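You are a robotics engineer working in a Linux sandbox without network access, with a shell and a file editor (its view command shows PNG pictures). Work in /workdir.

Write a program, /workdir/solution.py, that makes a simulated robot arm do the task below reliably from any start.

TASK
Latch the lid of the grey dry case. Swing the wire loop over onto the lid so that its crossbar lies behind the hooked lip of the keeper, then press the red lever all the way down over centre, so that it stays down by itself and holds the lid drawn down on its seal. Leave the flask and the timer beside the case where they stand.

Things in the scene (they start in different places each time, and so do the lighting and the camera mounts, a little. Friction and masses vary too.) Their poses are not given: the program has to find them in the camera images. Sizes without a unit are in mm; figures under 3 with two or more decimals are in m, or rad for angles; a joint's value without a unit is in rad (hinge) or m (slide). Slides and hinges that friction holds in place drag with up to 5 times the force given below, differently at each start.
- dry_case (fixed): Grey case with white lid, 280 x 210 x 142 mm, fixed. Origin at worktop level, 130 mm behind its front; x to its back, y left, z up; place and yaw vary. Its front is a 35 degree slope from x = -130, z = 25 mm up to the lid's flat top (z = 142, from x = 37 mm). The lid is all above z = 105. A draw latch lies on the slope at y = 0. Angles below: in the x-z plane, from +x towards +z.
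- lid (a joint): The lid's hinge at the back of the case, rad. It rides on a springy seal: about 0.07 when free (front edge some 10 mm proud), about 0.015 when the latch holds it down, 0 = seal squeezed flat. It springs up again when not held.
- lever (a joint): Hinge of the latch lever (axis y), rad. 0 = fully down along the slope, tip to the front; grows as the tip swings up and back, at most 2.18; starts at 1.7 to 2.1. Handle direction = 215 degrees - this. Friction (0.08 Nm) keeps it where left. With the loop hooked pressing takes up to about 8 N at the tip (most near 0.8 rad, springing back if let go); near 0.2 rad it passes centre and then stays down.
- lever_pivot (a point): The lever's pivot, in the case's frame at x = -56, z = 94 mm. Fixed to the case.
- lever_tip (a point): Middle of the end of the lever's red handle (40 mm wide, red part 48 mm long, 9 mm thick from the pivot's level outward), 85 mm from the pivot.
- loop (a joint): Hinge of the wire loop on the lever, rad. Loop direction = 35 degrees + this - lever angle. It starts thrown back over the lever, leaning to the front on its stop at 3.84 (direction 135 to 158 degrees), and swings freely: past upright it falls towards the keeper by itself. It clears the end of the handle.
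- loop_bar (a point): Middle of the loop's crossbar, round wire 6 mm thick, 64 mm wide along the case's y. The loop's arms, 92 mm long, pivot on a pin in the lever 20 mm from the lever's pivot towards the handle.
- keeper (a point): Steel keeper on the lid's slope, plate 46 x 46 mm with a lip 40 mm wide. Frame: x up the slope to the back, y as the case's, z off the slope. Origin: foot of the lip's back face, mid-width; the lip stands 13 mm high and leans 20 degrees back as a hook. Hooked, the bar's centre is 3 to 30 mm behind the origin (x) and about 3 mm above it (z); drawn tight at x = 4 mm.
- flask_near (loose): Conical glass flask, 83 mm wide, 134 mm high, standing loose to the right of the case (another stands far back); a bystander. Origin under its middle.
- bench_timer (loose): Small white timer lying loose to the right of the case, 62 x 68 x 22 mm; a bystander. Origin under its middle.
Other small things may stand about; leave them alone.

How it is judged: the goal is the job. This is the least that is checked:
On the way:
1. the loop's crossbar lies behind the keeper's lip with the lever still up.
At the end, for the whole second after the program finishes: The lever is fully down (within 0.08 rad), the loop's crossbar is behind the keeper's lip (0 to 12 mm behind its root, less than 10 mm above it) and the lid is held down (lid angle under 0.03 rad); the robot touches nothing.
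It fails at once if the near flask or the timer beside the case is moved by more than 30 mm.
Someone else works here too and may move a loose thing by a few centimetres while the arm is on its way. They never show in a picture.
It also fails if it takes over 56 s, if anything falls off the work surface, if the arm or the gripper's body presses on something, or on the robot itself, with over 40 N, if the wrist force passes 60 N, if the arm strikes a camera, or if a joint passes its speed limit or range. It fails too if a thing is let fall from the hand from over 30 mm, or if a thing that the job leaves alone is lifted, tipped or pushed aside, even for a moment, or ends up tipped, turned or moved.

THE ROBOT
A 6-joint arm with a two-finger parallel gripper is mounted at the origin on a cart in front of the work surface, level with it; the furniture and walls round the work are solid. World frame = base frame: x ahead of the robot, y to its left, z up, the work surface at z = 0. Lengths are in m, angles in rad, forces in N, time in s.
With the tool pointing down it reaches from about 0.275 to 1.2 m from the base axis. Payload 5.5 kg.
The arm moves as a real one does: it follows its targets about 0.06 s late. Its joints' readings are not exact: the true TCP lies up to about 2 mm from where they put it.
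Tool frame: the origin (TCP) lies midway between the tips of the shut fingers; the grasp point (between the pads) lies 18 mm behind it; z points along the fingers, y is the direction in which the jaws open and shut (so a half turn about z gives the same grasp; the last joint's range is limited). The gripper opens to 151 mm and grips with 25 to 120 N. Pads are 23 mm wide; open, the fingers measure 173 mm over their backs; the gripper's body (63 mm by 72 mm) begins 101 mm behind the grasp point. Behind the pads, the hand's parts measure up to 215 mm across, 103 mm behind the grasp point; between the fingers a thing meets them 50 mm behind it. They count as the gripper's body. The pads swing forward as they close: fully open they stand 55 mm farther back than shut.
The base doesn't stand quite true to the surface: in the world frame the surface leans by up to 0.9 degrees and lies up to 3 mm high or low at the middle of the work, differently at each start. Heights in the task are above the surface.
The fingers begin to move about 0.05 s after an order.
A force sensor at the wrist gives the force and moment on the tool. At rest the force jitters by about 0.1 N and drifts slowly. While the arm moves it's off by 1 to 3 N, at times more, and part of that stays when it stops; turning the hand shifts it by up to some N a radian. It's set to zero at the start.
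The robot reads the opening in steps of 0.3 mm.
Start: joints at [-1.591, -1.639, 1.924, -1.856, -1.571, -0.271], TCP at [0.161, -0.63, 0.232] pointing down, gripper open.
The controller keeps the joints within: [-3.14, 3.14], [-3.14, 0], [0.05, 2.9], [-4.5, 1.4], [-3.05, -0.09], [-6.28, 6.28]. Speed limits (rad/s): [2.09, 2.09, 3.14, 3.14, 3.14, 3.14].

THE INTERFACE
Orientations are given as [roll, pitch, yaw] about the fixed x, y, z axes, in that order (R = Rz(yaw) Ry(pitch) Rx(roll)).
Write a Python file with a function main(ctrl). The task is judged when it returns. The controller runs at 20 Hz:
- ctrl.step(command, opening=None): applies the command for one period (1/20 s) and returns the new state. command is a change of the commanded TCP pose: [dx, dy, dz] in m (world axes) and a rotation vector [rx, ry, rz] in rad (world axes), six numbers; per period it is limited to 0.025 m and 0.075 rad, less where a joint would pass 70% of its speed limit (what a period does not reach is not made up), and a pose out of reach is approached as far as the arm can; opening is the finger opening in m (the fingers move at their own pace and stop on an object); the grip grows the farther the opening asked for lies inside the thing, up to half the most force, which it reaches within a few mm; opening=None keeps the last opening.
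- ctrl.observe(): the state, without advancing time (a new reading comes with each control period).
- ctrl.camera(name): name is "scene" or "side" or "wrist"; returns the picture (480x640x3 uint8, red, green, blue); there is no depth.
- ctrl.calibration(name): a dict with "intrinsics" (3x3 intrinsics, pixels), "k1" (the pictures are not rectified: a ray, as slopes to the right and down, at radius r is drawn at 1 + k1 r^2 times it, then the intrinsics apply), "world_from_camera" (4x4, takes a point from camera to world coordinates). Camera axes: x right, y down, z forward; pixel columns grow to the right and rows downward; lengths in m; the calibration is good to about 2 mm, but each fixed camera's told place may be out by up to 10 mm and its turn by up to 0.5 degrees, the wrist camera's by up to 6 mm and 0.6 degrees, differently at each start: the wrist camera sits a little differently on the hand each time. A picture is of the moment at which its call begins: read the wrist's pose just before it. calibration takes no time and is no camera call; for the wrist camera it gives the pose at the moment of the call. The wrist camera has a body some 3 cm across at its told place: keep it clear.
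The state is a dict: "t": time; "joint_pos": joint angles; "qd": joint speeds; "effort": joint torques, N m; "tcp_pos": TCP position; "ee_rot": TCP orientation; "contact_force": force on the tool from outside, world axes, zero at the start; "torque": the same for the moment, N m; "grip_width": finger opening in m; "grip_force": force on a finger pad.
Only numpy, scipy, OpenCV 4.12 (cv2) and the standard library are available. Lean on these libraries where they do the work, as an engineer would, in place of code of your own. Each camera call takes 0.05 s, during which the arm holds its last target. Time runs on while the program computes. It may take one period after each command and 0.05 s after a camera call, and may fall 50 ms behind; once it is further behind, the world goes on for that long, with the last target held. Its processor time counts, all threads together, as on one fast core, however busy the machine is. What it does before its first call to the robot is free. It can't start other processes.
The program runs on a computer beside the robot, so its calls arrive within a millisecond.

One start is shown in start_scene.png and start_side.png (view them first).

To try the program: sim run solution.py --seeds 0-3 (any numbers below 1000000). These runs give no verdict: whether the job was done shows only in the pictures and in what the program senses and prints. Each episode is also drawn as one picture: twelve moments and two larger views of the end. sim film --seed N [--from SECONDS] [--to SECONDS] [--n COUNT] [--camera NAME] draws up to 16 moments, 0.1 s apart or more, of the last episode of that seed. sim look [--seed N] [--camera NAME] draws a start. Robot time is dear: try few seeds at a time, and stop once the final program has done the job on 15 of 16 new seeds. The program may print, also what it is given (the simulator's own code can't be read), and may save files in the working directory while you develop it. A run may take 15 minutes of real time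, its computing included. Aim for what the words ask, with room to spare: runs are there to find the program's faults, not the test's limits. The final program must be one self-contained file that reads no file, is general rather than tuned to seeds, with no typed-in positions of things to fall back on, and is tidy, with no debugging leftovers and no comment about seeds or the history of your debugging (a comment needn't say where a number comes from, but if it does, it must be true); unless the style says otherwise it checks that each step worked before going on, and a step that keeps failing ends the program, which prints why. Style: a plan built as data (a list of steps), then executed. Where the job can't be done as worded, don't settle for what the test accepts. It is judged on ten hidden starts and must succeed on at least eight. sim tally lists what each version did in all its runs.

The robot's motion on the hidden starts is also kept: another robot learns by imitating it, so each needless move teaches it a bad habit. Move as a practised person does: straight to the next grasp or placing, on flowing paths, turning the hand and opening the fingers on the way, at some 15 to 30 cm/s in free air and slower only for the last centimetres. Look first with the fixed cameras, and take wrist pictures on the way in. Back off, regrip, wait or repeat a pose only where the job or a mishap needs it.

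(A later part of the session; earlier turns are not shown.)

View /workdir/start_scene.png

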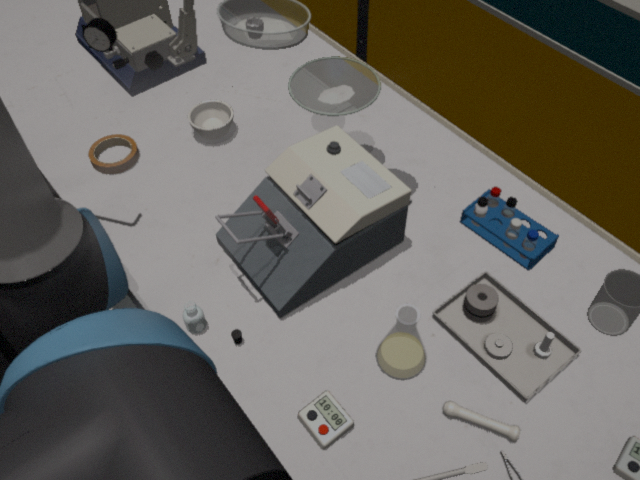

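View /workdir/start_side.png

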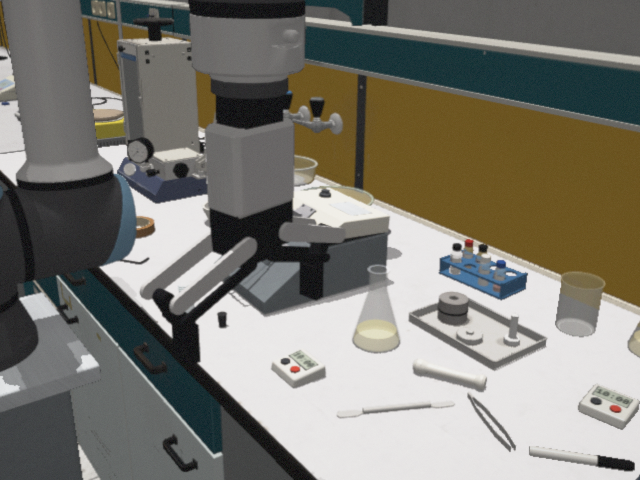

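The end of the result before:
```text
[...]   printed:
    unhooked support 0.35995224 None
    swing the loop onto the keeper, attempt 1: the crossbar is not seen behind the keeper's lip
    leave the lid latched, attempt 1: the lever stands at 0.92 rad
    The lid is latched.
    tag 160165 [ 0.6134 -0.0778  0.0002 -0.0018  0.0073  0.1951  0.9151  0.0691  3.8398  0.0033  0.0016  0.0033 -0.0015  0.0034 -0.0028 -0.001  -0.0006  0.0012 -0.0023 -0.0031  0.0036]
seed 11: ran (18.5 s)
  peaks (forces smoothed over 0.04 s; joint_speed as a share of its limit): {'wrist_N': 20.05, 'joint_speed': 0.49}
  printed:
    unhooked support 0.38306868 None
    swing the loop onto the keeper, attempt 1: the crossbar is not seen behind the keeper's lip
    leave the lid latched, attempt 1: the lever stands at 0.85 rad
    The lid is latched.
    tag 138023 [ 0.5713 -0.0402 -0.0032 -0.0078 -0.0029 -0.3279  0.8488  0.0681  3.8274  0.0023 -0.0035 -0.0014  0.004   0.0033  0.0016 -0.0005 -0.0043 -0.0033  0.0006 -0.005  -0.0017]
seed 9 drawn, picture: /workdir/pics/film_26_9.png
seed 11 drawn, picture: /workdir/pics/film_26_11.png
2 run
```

```bash
cd /workdir; cat solution.py; awk 'length>102{print FILENAME":"FNR": "length}' solution.py
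```

```text
"""Latch the dry case.

The shut fingertips scoop the wire loop over until it falls onto the keeper, drop in behind the
lever and roll it down onto its stop. The case is found by fitting a model of its edges to a scene
picture, and the fit is sharpened with wrist pictures taken on the way in.
"""
from collections import namedtuple

import cv2
import numpy as np
from scipy.interpolate import PchipInterpolator
from scipy.ndimage import map_coordinates
from scipy.optimize import approx_fprime
from scipy.spatial.transform import Rotation

MM = 1e-3
DEG = np.pi / 180

# ------------------------------------------------------------------------------------ geometry
# Points in the latch's plane are (x, z) in the case's frame.
SLOPE = 35 * DEG
PIVOT = np.array([-56, 94]) * MM
PIN = (19.5 * MM, -3.5 * MM)            # the loop's pin: along the lever, outward from it
HANDLE_SPAN = (37 * MM, 85 * MM)        # the red part, from the pivot
HANDLE_THICK = 9 * MM
HANDLE_WIDTH = 40 * MM
LEVER_DOWN, LEVER_MAX = 0.06, 2.18
LOOP_LENGTH = 92 * MM
LOOP_STOP = 3.84
WIRE_RADIUS = 3 * MM
LID_HINGE = np.array([150, 105]) * MM
LID_FREE = 0.07
LID_DROP = 0.035                        # the lid sinks farther than this when it is latched
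KEEPER = np.array([5, 123]) * MM        # foot of the lip's back face, with the lid at 0
FINGER_HALF = 11.5 * MM                 # half the pads' width


def unit(angle):
    return np.array([np.cos(angle), np.sin(angle)])


def in_space(point, y=0.0):
    return np.array([point[0], y, point[1]])


def lever_normal(lever):
    """Outward normal of the handle's pressing face."""
    return unit(np.pi / 2 + SLOPE - lever)


def on_lever(lever, along, outward):
    return PIVOT + along * unit(np.pi + SLOPE - lever) + outward * lever_normal(lever)


def thrown_back(lever):
    """The loop's direction while it leans on its stop."""
    return SLOPE + LOOP_STOP - lever


def frame(position, rotation_vector):
    matrix = np.eye(4)
    matrix[:3, :3] = cv2.Rodrigues(np.array(rotation_vector, float))[0]
    matrix[:3, 3] = position
    return matrix


def apply(matrix, points):
    return points @ matrix[:3, :3].T + matrix[:3, 3]


def lid_frame(angle):
    hinge = in_space(LID_HINGE)
    return frame(hinge, [0, angle, 0]) @ frame(-hinge, [0, 0, 0])


def loop_frame(lever, hinge):
    """The loop's frame in the case's: origin on its pin, x towards the crossbar."""
    return frame(in_space(on_lever(lever, *PIN)), [0, lever - SLOPE - hinge, 0])


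def handle_corners(lever):
    """Corners of the rectangle that, swollen by half the handle's thickness, is the handle."""
    r = HANDLE_THICK / 2
    return np.array([in_space(on_lever(lever, along, r), side * (HANDLE_WIDTH / 2 - r))
                     for along in (HANDLE_SPAN[0] + r, HANDLE_SPAN[1] - r) for side in (-1, 1)])


def edge_points(*edges):
    """Sample edges given as (from, to, count) in mm: each point, paired with one 1 mm along."""
    pairs = []
    for a, b, count in edges:
        a, b = np.array(a) * MM, np.array(b) * MM
        along = MM * (b - a) / np.linalg.norm(b - a)
        pairs += [[point, point + along] for point in np.linspace(a, b, count + 2)[1:-1]]
    return np.array(pairs)


# Edges as the cameras see them, in the frames of the case, the shut lid, the loop and the tool.
BROW = [((-128.3, -100, 25.4), (-128.3, 100, 25.4), 20)]
SLOPE_EDGES = [((-130, -104.2, 24.5), (-22, -104.2, 100.1), 14),
               ((-130, 104.2, 24.5), (-22, 104.2, 100.1), 14)]
FLANK_EDGES = [((-130, -102, 0), (150, -102, 0), 20),
               ((151, -102, 0), (151, -102, 100), 8),
               ((-130, -105, 5), (-130, 105, 5), 12)]
LID_FRONT = [((-11, -105, 107), (-11, 105, 107), 20)]
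LID_FLANK = [((-10, -103, 105.5), (37, -103, 138.5), 6),
             ((37, -103, 138.5), (150, -103, 138.5), 10)]
LOOP_WIRES = [((92, -28, 0), (92, 28, 0), 12),
              ((20, -32, 0), (90, -32, 0), 10),
              ((20, 32, 0), (90, 32, 0), 10)]
FINGERTIP_EDGES = [((11.5, -8, 0), (11.5, -4, 0), 4),
                   ((11.5, 4, 0), (11.5, 8, 0), 4),
                   ((11.5, -10.6, -3), (11.5, -10.6, -25), 5),
                   ((11.5, 10.6, -3), (11.5, 10.6, -25), 5)]
EDGES = {
    "scene": {"body": edge_points(*SLOPE_EDGES, *FLANK_EDGES),
              "brow": edge_points(*BROW),
              "lid": edge_points(*LID_FRONT, *LID_FLANK)},
    "wrist": {"body": edge_points(*SLOPE_EDGES),
              "brow": edge_points(*BROW),
              "lid": edge_points(*LID_FRONT),
              "loop": edge_points(*LOOP_WIRES),
              "hand": edge_points(*FINGERTIP_EDGES)},
}

# ---------------------------------------------------------------------------------- perception
# One vector, the model, holds the case's pose, its joints and the two cameras' mounting errors.
POSITION, TURN, LEVER, LID, LOOP = slice(0, 3), slice(3, 6), 6, 7, 8
X, Y, Z, YAW = 0, 1, 2, 5
CAMERA_SHIFT = {"scene": slice(9, 12), "wrist": slice(15, 18)}
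CAMERA_TURN = {"scene": slice(12, 15), "wrist": slice(18, 21)}
EXPECTED = np.r_[np.zeros(7), LID_FREE, LOOP_STOP, np.zeros(12)]
SPREAD = np.r_[1, 1, 1.5 * MM, 0.3 * DEG, 0.3 * DEG, 10, 10, 0.003, 0.01,
               [3 * MM] * 3, [0.2 * DEG] * 3, [2 * MM] * 3, [0.2 * DEG] * 3]
EVERYTHING = range(len(EXPECTED))
OUTLINE_DIRECTIONS = unit(np.linspace(0, 2 * np.pi, 16, endpoint=False))
PICTURE_SIZE, FRAME_MARGIN = np.array([640, 480]), 30
FAINT_EDGE, CLEAR_EDGE = 0.02, 0.06     # brightness change per pixel, as a share of the mean


class Fault(Exception):
    """A step did not work."""


def case_frame(model):
    return frame(model[POSITION], model[TURN])


def changed(model, index, value):
    model = model.copy()
    model[index] = value
    return model


class Camera:
    """A camera's calibration at one moment."""

    def __init__(self, ctrl, name):
        state, calibration = ctrl.observe(), ctrl.calibration(name)
        self.name = name
        self.tool = frame(state["tcp_pos"], Rotation.from_euler("xyz", state["ee_rot"]).as_rotvec())
        self.pose = np.array(calibration["world_from_camera"])
        self.intrinsics, self.k1 = np.array(calibration["intrinsics"]), calibration["k1"]

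    def camera_from(self, model):
        """Transforms into the camera's frame from the case's and from the tool's."""
        error = frame(model[CAMERA_SHIFT[self.name]], model[CAMERA_TURN[self.name]])
        from_world = np.linalg.inv(self.pose @ error)
        return from_world @ case_frame(model), from_world @ self.tool

    def project(self, model, part, points, transforms=None):
        """Pixels of a part's points, and the pixels per metre at each."""
        from_case, from_tool = transforms or self.camera_from(model)
        placed = from_tool if part == "hand" else from_case
        if part == "lid":
            placed = placed @ lid_frame(model[LID])
        elif part == "loop":
            placed = placed @ loop_frame(model[LEVER], model[LOOP])
        points = apply(placed, points)
        ray = points[..., :2] / points[..., 2:]
        ray *= 1 + self.k1 * (ray ** 2).sum(-1, keepdims=True)
        pixels = ray @ self.intrinsics[:2, :2].T + self.intrinsics[:2, 2]
        return pixels, self.intrinsics[0, 0] / points[..., 2]

    def point_at_height(self, pixel, height):
        distortion = np.array([self.k1, 0, 0, 0])
        slopes = cv2.undistortPoints(np.array([[pixel]], float), self.intrinsics, distortion)
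        ray = self.pose[:3, :3] @ np.append(slopes, 1)
        return self.pose[:3, 3] + ray * (height - self.pose[2, 3]) / ray[2]

    def frames_handle(self, model):
        """Whether the handle is well within the picture."""
        pixels, _ = self.project(model, "body", handle_corners(model[LEVER]))
        return np.all((pixels > FRAME_MARGIN) & (pixels < PICTURE_SIZE - FRAME_MARGIN))


class View(Camera):
    """A picture with its calibration, and the features matched in it."""

    def __init__(self, ctrl, name):
        super().__init__(ctrl, name)
        picture = cv2.GaussianBlur(ctrl.camera(name).astype(np.float32), (0, 0), 0.8)
        red, green, blue = cv2.split(picture)
        self.grey = red + green + blue
        self.grey /= self.grey.mean()
        self.red = (red > 1.5 * np.maximum(green, blue) + 8) & (green < blue + 0.15 * red)
        self.edges, self.outline = {}, None

    def brightness(self, pixels):
        return map_coordinates(self.grey, [pixels[..., 1], pixels[..., 0]], order=1, cval=np.nan)

    def edge_strengths(self, model, part, offsets):
        """A part's edge pixels, their normals, and the edge strength at offsets along those."""
        pixels, scale = self.project(model, part, EDGES[self.name][part])
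        tangents = pixels[:, 1] - pixels[:, 0]
        normals = tangents[:, ::-1] * [1, -1] / np.linalg.norm(tangents, axis=1, keepdims=True)

        def gradient(aside):
            at = pixels[:, :1] + (offsets + aside)[..., None] * normals[:, None]
            half = normals[:, None] / 2
            return np.nan_to_num(self.brightness(at + half) - self.brightness(at - half))

        if part == "loop":              # a wire has an edge on either flank
            flank = WIRE_RADIUS * scale[:, :1]
            strengths = np.sqrt(np.abs(gradient(flank) * gradient(-flank)))
        elif part == "brow":            # the slope is brighter than the front; the foot is the reverse
            strengths = np.maximum(-gradient(0), 0)
        else:
            strengths = np.abs(gradient(0))
        return pixels[:, 0], normals, strengths

    def support(self, model, part, reach):
        """How well the picture bears out a part's edges to within reach pixels, from 0 to 1."""
        strengths = self.edge_strengths(model, part, np.arange(-reach, reach + 1.0))[2]
        return np.minimum(strengths.max(1) / CLEAR_EDGE, 1).mean()

    def match_edges(self, model, reach):
        """Pair each edge point with a strong edge within reach pixels, the nearer the better."""
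        offsets = np.arange(-reach, reach + 0.1, 0.25)
        for part in EDGES[self.name]:
            pixels, normals, strengths = self.edge_strengths(model, part, offsets)
            inner = strengths[:, 1:-1]
            peaks = inner * (inner >= strengths[:, :-2]) * (inner > strengths[:, 2:])
            peaks[peaks < FAINT_EDGE] = 0
            best = (peaks * np.exp(-(offsets[1:-1] / reach) ** 2)).argmax(1)
            targets = pixels + offsets[1:-1][best, None] * normals
            found = peaks.any(1)
            self.edges[part] = EDGES[self.name][part][found, 0], normals[found], targets[found]

    def match_fingertips(self, model):
        """Shift the black fingertips' outline to where it best parts dark from bright."""
        pixels, normals, _ = self.edge_strengths(model, "hand", np.zeros(1))
        outward = normals * np.sign(((pixels - pixels.mean(0)) * normals).sum(1, keepdims=True))
        shifts = np.mgrid[-26:27, -26:27].reshape(2, -1).T
        outside, inside = (self.brightness(pixels + aside * outward + shifts[:, None]) + 0.1
                           for aside in (2, -2))
        shift = shifts[np.log(outside / inside).sum(1).argmax()]
        self.edges["hand"] = EDGES[self.name]["hand"][:, 0], normals, pixels + shift

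    def red_blobs(self):
        """The pixels of each red patch."""
        contours, _ = cv2.findContours(self.red.astype(np.uint8), cv2.RETR_EXTERNAL,
                                       cv2.CHAIN_APPROX_NONE)
        blobs = [contour[:, 0] for contour in contours if len(contour) >= 16]
        if not blobs:
            raise Fault(f"no red handle in the {self.name} picture")
        return blobs

    def handle_outline(self, model, transforms=None):
        """How far the modelled handle reaches in each of the outline directions."""
        pixels, scale = self.project(model, "body", handle_corners(model[LEVER]), transforms)
        return (pixels @ OUTLINE_DIRECTIONS + scale[:, None] * HANDLE_THICK / 2).max(0)

    def match_handle(self, model):
        expected = self.handle_outline(model)
        self.outline = min(((blob @ OUTLINE_DIRECTIONS).max(0) for blob in self.red_blobs()),
                           key=lambda outline: np.abs(outline - expected).sum())

    def misfit(self, model):
        """Distances of the matched features from the model's, in pixels."""
        transforms = self.camera_from(model)
        errors = [((self.project(model, part, points, transforms)[0] - targets) * normals).sum(1)
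                  for part, (points, normals, targets) in self.edges.items()]
        return np.concatenate([self.handle_outline(model, transforms) - self.outline, *errors])


def refine(model, views, free, trusted):
    """One Gauss-Newton step on the model's free entries; misfits over trusted pixels count less."""
    free = list(free)
    scale = np.minimum(SPREAD, 0.02)[free]

    def misfit(trial):
        return np.concatenate([view.misfit(trial) for view in views])

    def stepped(step):
        return changed(model, free, model[free] + step * scale)

    def residuals(step):
        trial = stepped(step)
        return np.r_[misfit(trial) * weights, ((trial - EXPECTED) / SPREAD)[free]]

    weights = 1 / np.hypot(1, misfit(model) / trusted)
    jacobian = approx_fprime(np.zeros(len(free)), residuals, 1e-4)
    return stepped(np.linalg.lstsq(jacobian, -residuals(0), rcond=None)[0])


def find_case(view):
    """Try each red patch as the handle, at a range of yaws and lever angles, and fit the best."""
    guesses = []
    for blob in view.red_blobs():
        for lever in np.linspace(1.7, 2.1, 5):
            handle = handle_corners(lever).mean(0)
            seen = view.point_at_height(blob.mean(0), handle[2])
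            for yaw in np.arange(-48, 49, 4) * DEG:
                origin = seen[:2] - handle[0] * unit(yaw)
                guesses.append(changed(EXPECTED, [X, Y, YAW, LEVER], [*origin, yaw, lever]))
    model = max(guesses, key=lambda guess: view.support(guess, "body", 3))
    view.match_handle(model)
    for reach in (8, 8, 6, 6, 4, 4, 3, 3):
        view.match_edges(model, reach)
        model = refine(model, [view], (X, Y, Z, YAW, LEVER), reach / 4)
    return model


def sharpen(model, views):
    """Fit the model to all views, the last being new. Yields often, so the arm can keep moving."""
    views[-1].match_handle(model)
    views[-1].match_fingertips(model)
    for trusted in (np.inf, 5):         # the handle and the fingertips bring the edges within reach
        model = refine(model, views, EVERYTHING, trusted)
        yield model
    for reach in (8, 6, 4, 3):
        for view in views:
            view.match_edges(model, reach)
        model = refine(model, views, EVERYTHING, reach / 4)
        yield model


def read_lever(model, view):
    """The model with the lever at the angle that the view shows."""
    outlines = np.array([(blob @ OUTLINE_DIRECTIONS).max(0) for blob in view.red_blobs()])
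    trials = [changed(model, LEVER, lever) for lever in np.linspace(0, LEVER_MAX, 45)]
    model = min(trials, key=lambda trial: np.abs(view.handle_outline(trial) - outlines).sum(1).min())
    view.match_handle(model)
    return refine(model, [view], [LEVER], 2)


def read_bar(model, view):
    """Where the view shows the crossbar: (behind, above) the foot of the keeper's lip, or None."""
    trials = [changed(model, LOOP, direction - SLOPE + model[LEVER])
              for direction in np.arange(10, 75) * DEG]
    supports = [view.support(trial, "loop", 1) for trial in trials]
    if max(supports) < 0.5:
        return None
    best = trials[np.argmax(supports)]
    lid_from_loop = np.linalg.inv(lid_frame(best[LID])) @ loop_frame(best[LEVER], best[LOOP])
    offset = apply(lid_from_loop, np.array([LOOP_LENGTH, 0, 0]))[::2] - KEEPER
    return offset @ unit(SLOPE), offset @ unit(SLOPE + np.pi / 2)


def is_hooked(model, view):
    bar = read_bar(model, view)
    return bar is not None and bar[0] > -WIRE_RADIUS and bar[1] < 10 * MM


def read_lid(model, view):
    """The lid's angle as the view shows it."""
    return max(np.arange(-0.02, 0.11, 0.003), key=lambda angle: view.edge_strengths(
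        changed(model, LID, angle), "lid", np.zeros(1))[2].mean())


# -------------------------------------------------------------------------------------- motion
PERIOD = 0.05
ACCELERATION = 0.5
TRAVEL_SPEED, NEAR_SPEED, WORK_SPEED, TOUCH_SPEED, SEAT_SPEED = 0.28, 0.16, 0.12, 0.06, 0.01
SCOOP_TILT = 14 * DEG                   # fingertips lean towards the case, to get under the bar
RELEASE = 78 * DEG                      # loop direction from which it falls by itself
PRESS_RADIUS = 73 * MM                  # where the fingertips' front corner meets the handle
CRUISE_HEIGHT = 0.23                    # well above the latch and the flask
SEAT_FORCE = 8.0                        # rise that tells that the lever is on its stop
JAM_FORCE = 32.0

# A point of a path, in the case's frame, with the hand's tilt and the speed there.
Knot = namedtuple("Knot", "point tilt speed")


def hand_rotation(tilt):
    """In the case's frame: fingers down, jaws along y, the camera on the side of the lid."""
    return Rotation.from_euler("xy", [np.pi, -tilt])


def against_loop(lever, direction, depth, tilt, gap=0.0):
    """TCP with the side of the fingers against the crossbar, which lies depth above their tips."""
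    bar = on_lever(lever, *PIN) + LOOP_LENGTH * unit(direction)
    return in_space(bar - (WIRE_RADIUS + FINGER_HALF + gap) * unit(tilt)
                    + depth * unit(tilt - np.pi / 2))


def against_lever(lever, gap=0.0):
    """TCP of upright fingers that roll on the handle, first on their front corner, then the back."""
    if lever > SLOPE:
        return in_space(on_lever(lever, PRESS_RADIUS, HANDLE_THICK + gap) + [FINGER_HALF, 0])
    corner = on_lever(lever, PRESS_RADIUS - 2 * FINGER_HALF, HANDLE_THICK + gap)
    return in_space(corner - [FINGER_HALF, 0])


def before_loop(lever):
    return against_loop(lever, thrown_back(lever), 36 * MM, SCOOP_TILT, gap=14 * MM)


def timing(points, limits, first, last):
    """Times at closely spaced points, within speed limits, braking for bends and for the end."""
    lengths = np.linalg.norm(np.diff(points, axis=0), axis=1) + 1e-9
    headings = np.diff(points, axis=0) / lengths[:, None]
    bends = np.linalg.norm(np.diff(headings, axis=0), axis=1) / lengths[1:] + 1e-9
    squared = np.minimum(limits ** 2, np.r_[first ** 2, 2 * ACCELERATION / bends, last ** 2])
    gain = 2 * ACCELERATION * np.r_[0, np.cumsum(lengths)]
    squared = np.minimum.accumulate(squared - gain) + gain
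    squared = np.minimum.accumulate((squared + gain)[::-1])[::-1] - gain
    speeds = np.sqrt(np.maximum(squared, 1e-8))
    return np.r_[0, np.cumsum(2 * lengths / (speeds[1:] + speeds[:-1]))]


class Arm:
    """Keeps the commanded pose and moves it along smooth paths, with the fingers shut."""

    def __init__(self, ctrl):
        self.ctrl, self.state = ctrl, ctrl.observe()
        self.position = np.array(self.state["tcp_pos"])
        self.rotation = Rotation.from_euler("xyz", self.state["ee_rot"])
        self.speed = 0.0

    def force(self):
        return np.array(self.state["contact_force"])

    def command(self, position, rotation):
        shift = position - self.position
        turn = (rotation * self.rotation.inv()).as_rotvec()
        self.state = self.ctrl.step(np.r_[shift, turn], opening=0.0)
        self.position, self.rotation = position, rotation
        self.speed = np.linalg.norm(shift) / PERIOD

    def wait(self, seconds):
        for _ in range(round(seconds / PERIOD)):
            self.command(self.position, self.rotation)

    def path(self, case, knots, end_speed=0.0):
        """World poses, one per period, from the commanded pose through the knots."""
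        case_rotation = Rotation.from_matrix(case[:3, :3])
        points = np.array([apply(np.linalg.inv(case), self.position)] + [k.point for k in knots])
        final = case_rotation * hand_rotation(knots[-1].tilt)
        turns = [(rotation * final.inv()).as_rotvec() for rotation in
                 [self.rotation] + [case_rotation * hand_rotation(k.tilt) for k in knots]]
        marks = np.r_[0, np.cumsum(np.linalg.norm(np.diff(points, axis=0), axis=1) + 1e-6)]
        curve = PchipInterpolator(marks, np.c_[points, turns])
        fine = np.linspace(0, marks[-1], 400)
        limits = np.interp(fine, marks[1:], [k.speed for k in knots])
        times = timing(curve(fine)[:, :3], limits, self.speed, end_speed)
        ticks = np.linspace(0, times[-1], int(np.ceil(times[-1] / PERIOD)) + 1)[1:]
        poses = curve(np.interp(ticks, times, fine))
        return list(zip(apply(case, poses[:, :3]), Rotation.from_rotvec(poses[:, 3:]) * final))


# --------------------------------------------------------------------------------------- steps
class Job:
    """The actions and checks that the plan is made of."""

    def __init__(self, ctrl):
        self.ctrl, self.arm = ctrl, Arm(ctrl)
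        self.model, self.views = None, []

    def hand(self):
        """The commanded TCP in the case's frame."""
        return apply(np.linalg.inv(case_frame(self.model)), self.arm.position)

    def follow(self, knots):
        """Move along the knots, yielding each period the force on the hand in the case's frame."""
        case, rest = case_frame(self.model), self.arm.force()
        for pose in self.arm.path(case, knots):
            self.arm.command(*pose)
            force = case[:3, :3].T @ (self.arm.force() - rest)
            yield force
            if np.linalg.norm(force) > JAM_FORCE:
                self.lift()
                raise Fault(f"the fingers jammed with {np.linalg.norm(force):.0f} N")

    def move(self, knots):
        for _ in self.follow(knots):
            pass

    def retreat(self, knots):
        """Move away briskly from any contact; the force falling off is no jam."""
        self.arm.speed = TOUCH_SPEED / 2
        for pose in self.arm.path(case_frame(self.model), knots):
            self.arm.command(*pose)

    def locate(self):
        self.views = [View(self.ctrl, "scene")]
        self.model = find_case(self.views[0])

    def reach(self):
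        """Go to the front of the loop, taking two wrist pictures and steering by them on the way."""
        def goal():
            return apply(case_frame(self.model), before_loop(self.model[LEVER]))

        end = before_loop(self.model[LEVER])
        # Coming in along the case's front keeps the latch in the wrist camera's view.
        ahead, aside = end[0] - 7 * MM, np.clip(self.hand()[1], -0.13, 0.13)
        knots = [Knot(np.array([ahead, aside, CRUISE_HEIGHT]), SCOOP_TILT, TRAVEL_SPEED),
                 Knot(np.array([ahead, aside / 4, end[2] + 38 * MM]), SCOOP_TILT, NEAR_SPEED),
                 Knot(end, SCOOP_TILT, TOUCH_SPEED)]
        planned, correction = goal(), np.zeros(3)
        picture_ranges, fitting = [0.22, 0.1], iter(())
        for position, rotation in self.arm.path(case_frame(self.model), knots, TOUCH_SPEED):
            correction += 0.25 * (goal() - planned - correction)
            self.arm.command(position + correction, rotation)
            model = next(fitting, None)
            if model is not None:
                self.model = model
            elif (picture_ranges and np.linalg.norm(position - planned) < picture_ranges[0]
                  and Camera(self.ctrl, "wrist").frames_handle(self.model)):
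                picture_ranges.pop(0)
                self.views.append(View(self.ctrl, "wrist"))
                fitting = sharpen(self.model, self.views)
        for model in fitting:
            self.model = model
        if self.views[-1].name != "wrist":
            raise Fault("the handle never came into the wrist camera's view")

    def swing_loop(self):
        """Scoop the crossbar up and past upright, then drop in behind the lever as it falls."""
        lever = self.model[LEVER]
        start = thrown_back(lever)
        # The fingers meet the bar rising steeply, so that their friction lifts it and cannot wedge it.
        knots = [Knot(against_loop(lever, start, 31 * MM, SCOOP_TILT, 3.5 * MM), SCOOP_TILT, TOUCH_SPEED)]
        for direction in np.linspace(start, RELEASE, 9):
            depth = np.interp(direction, [115 * DEG, start], [12 * MM, 24 * MM])
            tilt = np.interp(direction, [RELEASE, start], [0, SCOOP_TILT])
            speed = WORK_SPEED if direction < start else TOUCH_SPEED
            knots.append(Knot(against_loop(lever, direction, depth, tilt), tilt, speed))
        corner = in_space(on_lever(lever, HANDLE_SPAN[1] + 4 * MM, HANDLE_THICK + 10 * MM))
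        corner[0] = max(corner[0] + FINGER_HALF, knots[-1].point[0] + 8 * MM)
        self.move(knots + [Knot(corner, 0, TOUCH_SPEED),
                           Knot(against_lever(lever, 8 * MM), 0, TOUCH_SPEED / 2)])

    def press_lever(self):
        """Roll the lever down, slowly at the last, until it is felt to sit on its stop."""
        angles = np.linspace(self.model[LEVER], -0.2, 24)
        speeds = np.interp(angles, [0.06, 0.5], [SEAT_SPEED, WORK_SPEED])
        speeds[0] = min(speeds[0], TOUCH_SPEED)
        knots = [Knot(against_lever(angle), 0, speed) for angle, speed in zip(angles, speeds)]
        normal, lightest = in_space(lever_normal(0)), np.inf
        for force in self.follow(knots):
            if (self.hand() - against_lever(0)) @ normal < 8 * MM:      # past centre
                lightest = min(lightest, force @ normal)
                if force @ normal > lightest + SEAT_FORCE:
                    return
        self.lift()
        raise Fault("the lever's stop was not felt")

    def lift(self):
        """Rise off the latch, to where the wrist camera sees the keeper."""
        self.retreat([Knot(self.hand() + np.array([15, 0, 90]) * MM, 0, NEAR_SPEED)])

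    def back_off(self):
        """Rise and go to a vantage point in front of the latch."""
        hand = self.hand()
        vantage = np.array([before_loop(self.model[LEVER])[0] - 7 * MM, 0, CRUISE_HEIGHT + 0.02])
        self.retreat([Knot(np.array([hand[0], hand[1], CRUISE_HEIGHT]), 0, NEAR_SPEED),
                      Knot(vantage, SCOOP_TILT, NEAR_SPEED)])

    def return_to_lever(self):
        """See where the lever has got to and come at its pressing face again."""
        self.model = read_lever(self.model, View(self.ctrl, "scene"))
        lever = self.model[LEVER]
        if lever < LEVER_DOWN:
            raise Fault("the lever is already down, and pressing again would not help")
        over = against_lever(lever, 12 * MM) + [0, 0, 30 * MM]
        self.move([Knot(over, 0, NEAR_SPEED), Knot(against_lever(lever, 8 * MM), 0, TOUCH_SPEED)])

    def check_fit(self):
        view = self.views[-1]
        misfit = np.median(np.abs(view.misfit(self.model)))
        if view.support(self.model, "body", 3) < 0.5 or misfit > 1.5:
            raise Fault(f"the case's model does not fit the {view.name} picture")

    def check_hooked(self):
        for _ in range(5):              # the loop may still be falling
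            if is_hooked(self.model, View(self.ctrl, "wrist")):
                return
            self.arm.wait(0.1)
        raise Fault("the crossbar is not seen behind the keeper's lip")

    def check_latched(self):
        scene = View(self.ctrl, "scene")
        seen = read_lever(self.model, scene)
        if seen[LEVER] > LEVER_DOWN:
            raise Fault(f"the lever stands at {seen[LEVER]:.2f} rad")
        drop = read_lid(seen, self.views[0]) - read_lid(seen, scene)
        if drop < LID_DROP:
            raise Fault(f"the lid has sunk by only {drop:.3f} rad")
        seen[LID] -= drop
        if not is_hooked(seen, View(self.ctrl, "wrist")):
            raise Fault("the crossbar is not seen behind the keeper's lip")


# ---------------------------------------------------------------------------------------- plan
# A step's work is its action and then its check; its recovery leads back to where it starts.
Step = namedtuple("Step", "name work recovery")
ATTEMPTS = 3
PLAN = [
    Step("find the case", [Job.locate, Job.check_fit], []),
    Step("reach to the front of the loop", [Job.reach, Job.check_fit], [Job.back_off, Job.locate]),
    Step("swing the loop onto the keeper", [Job.swing_loop, Job.check_hooked],
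         [Job.back_off, Job.locate, Job.reach, Job.check_fit]),
    Step("press the lever onto its stop", [Job.press_lever], [Job.return_to_lever]),
    Step("leave the lid latched", [Job.lift, Job.check_latched],
         [Job.return_to_lever, Job.press_lever]),
]


def execute(step, job):
    """Carry out a step, recovering and trying again if it fails. Returns whether it worked."""
    for attempt in range(ATTEMPTS):
        try:
            for action in (step.recovery if attempt else []) + step.work:
                action(job)
            return True
        except Fault as fault:
            print(f"{step.name}, attempt {attempt + 1}: {fault}")
    return False


def main(ctrl):
    job = Job(ctrl)
    for step in PLAN:
        if not execute(step, job):
            print(f"Stopped: could not {step.name}.")
            return
    print("The lid is latched.")
solution.py:226: 103
solution.py:534: 103
solution.py:535: 106
```

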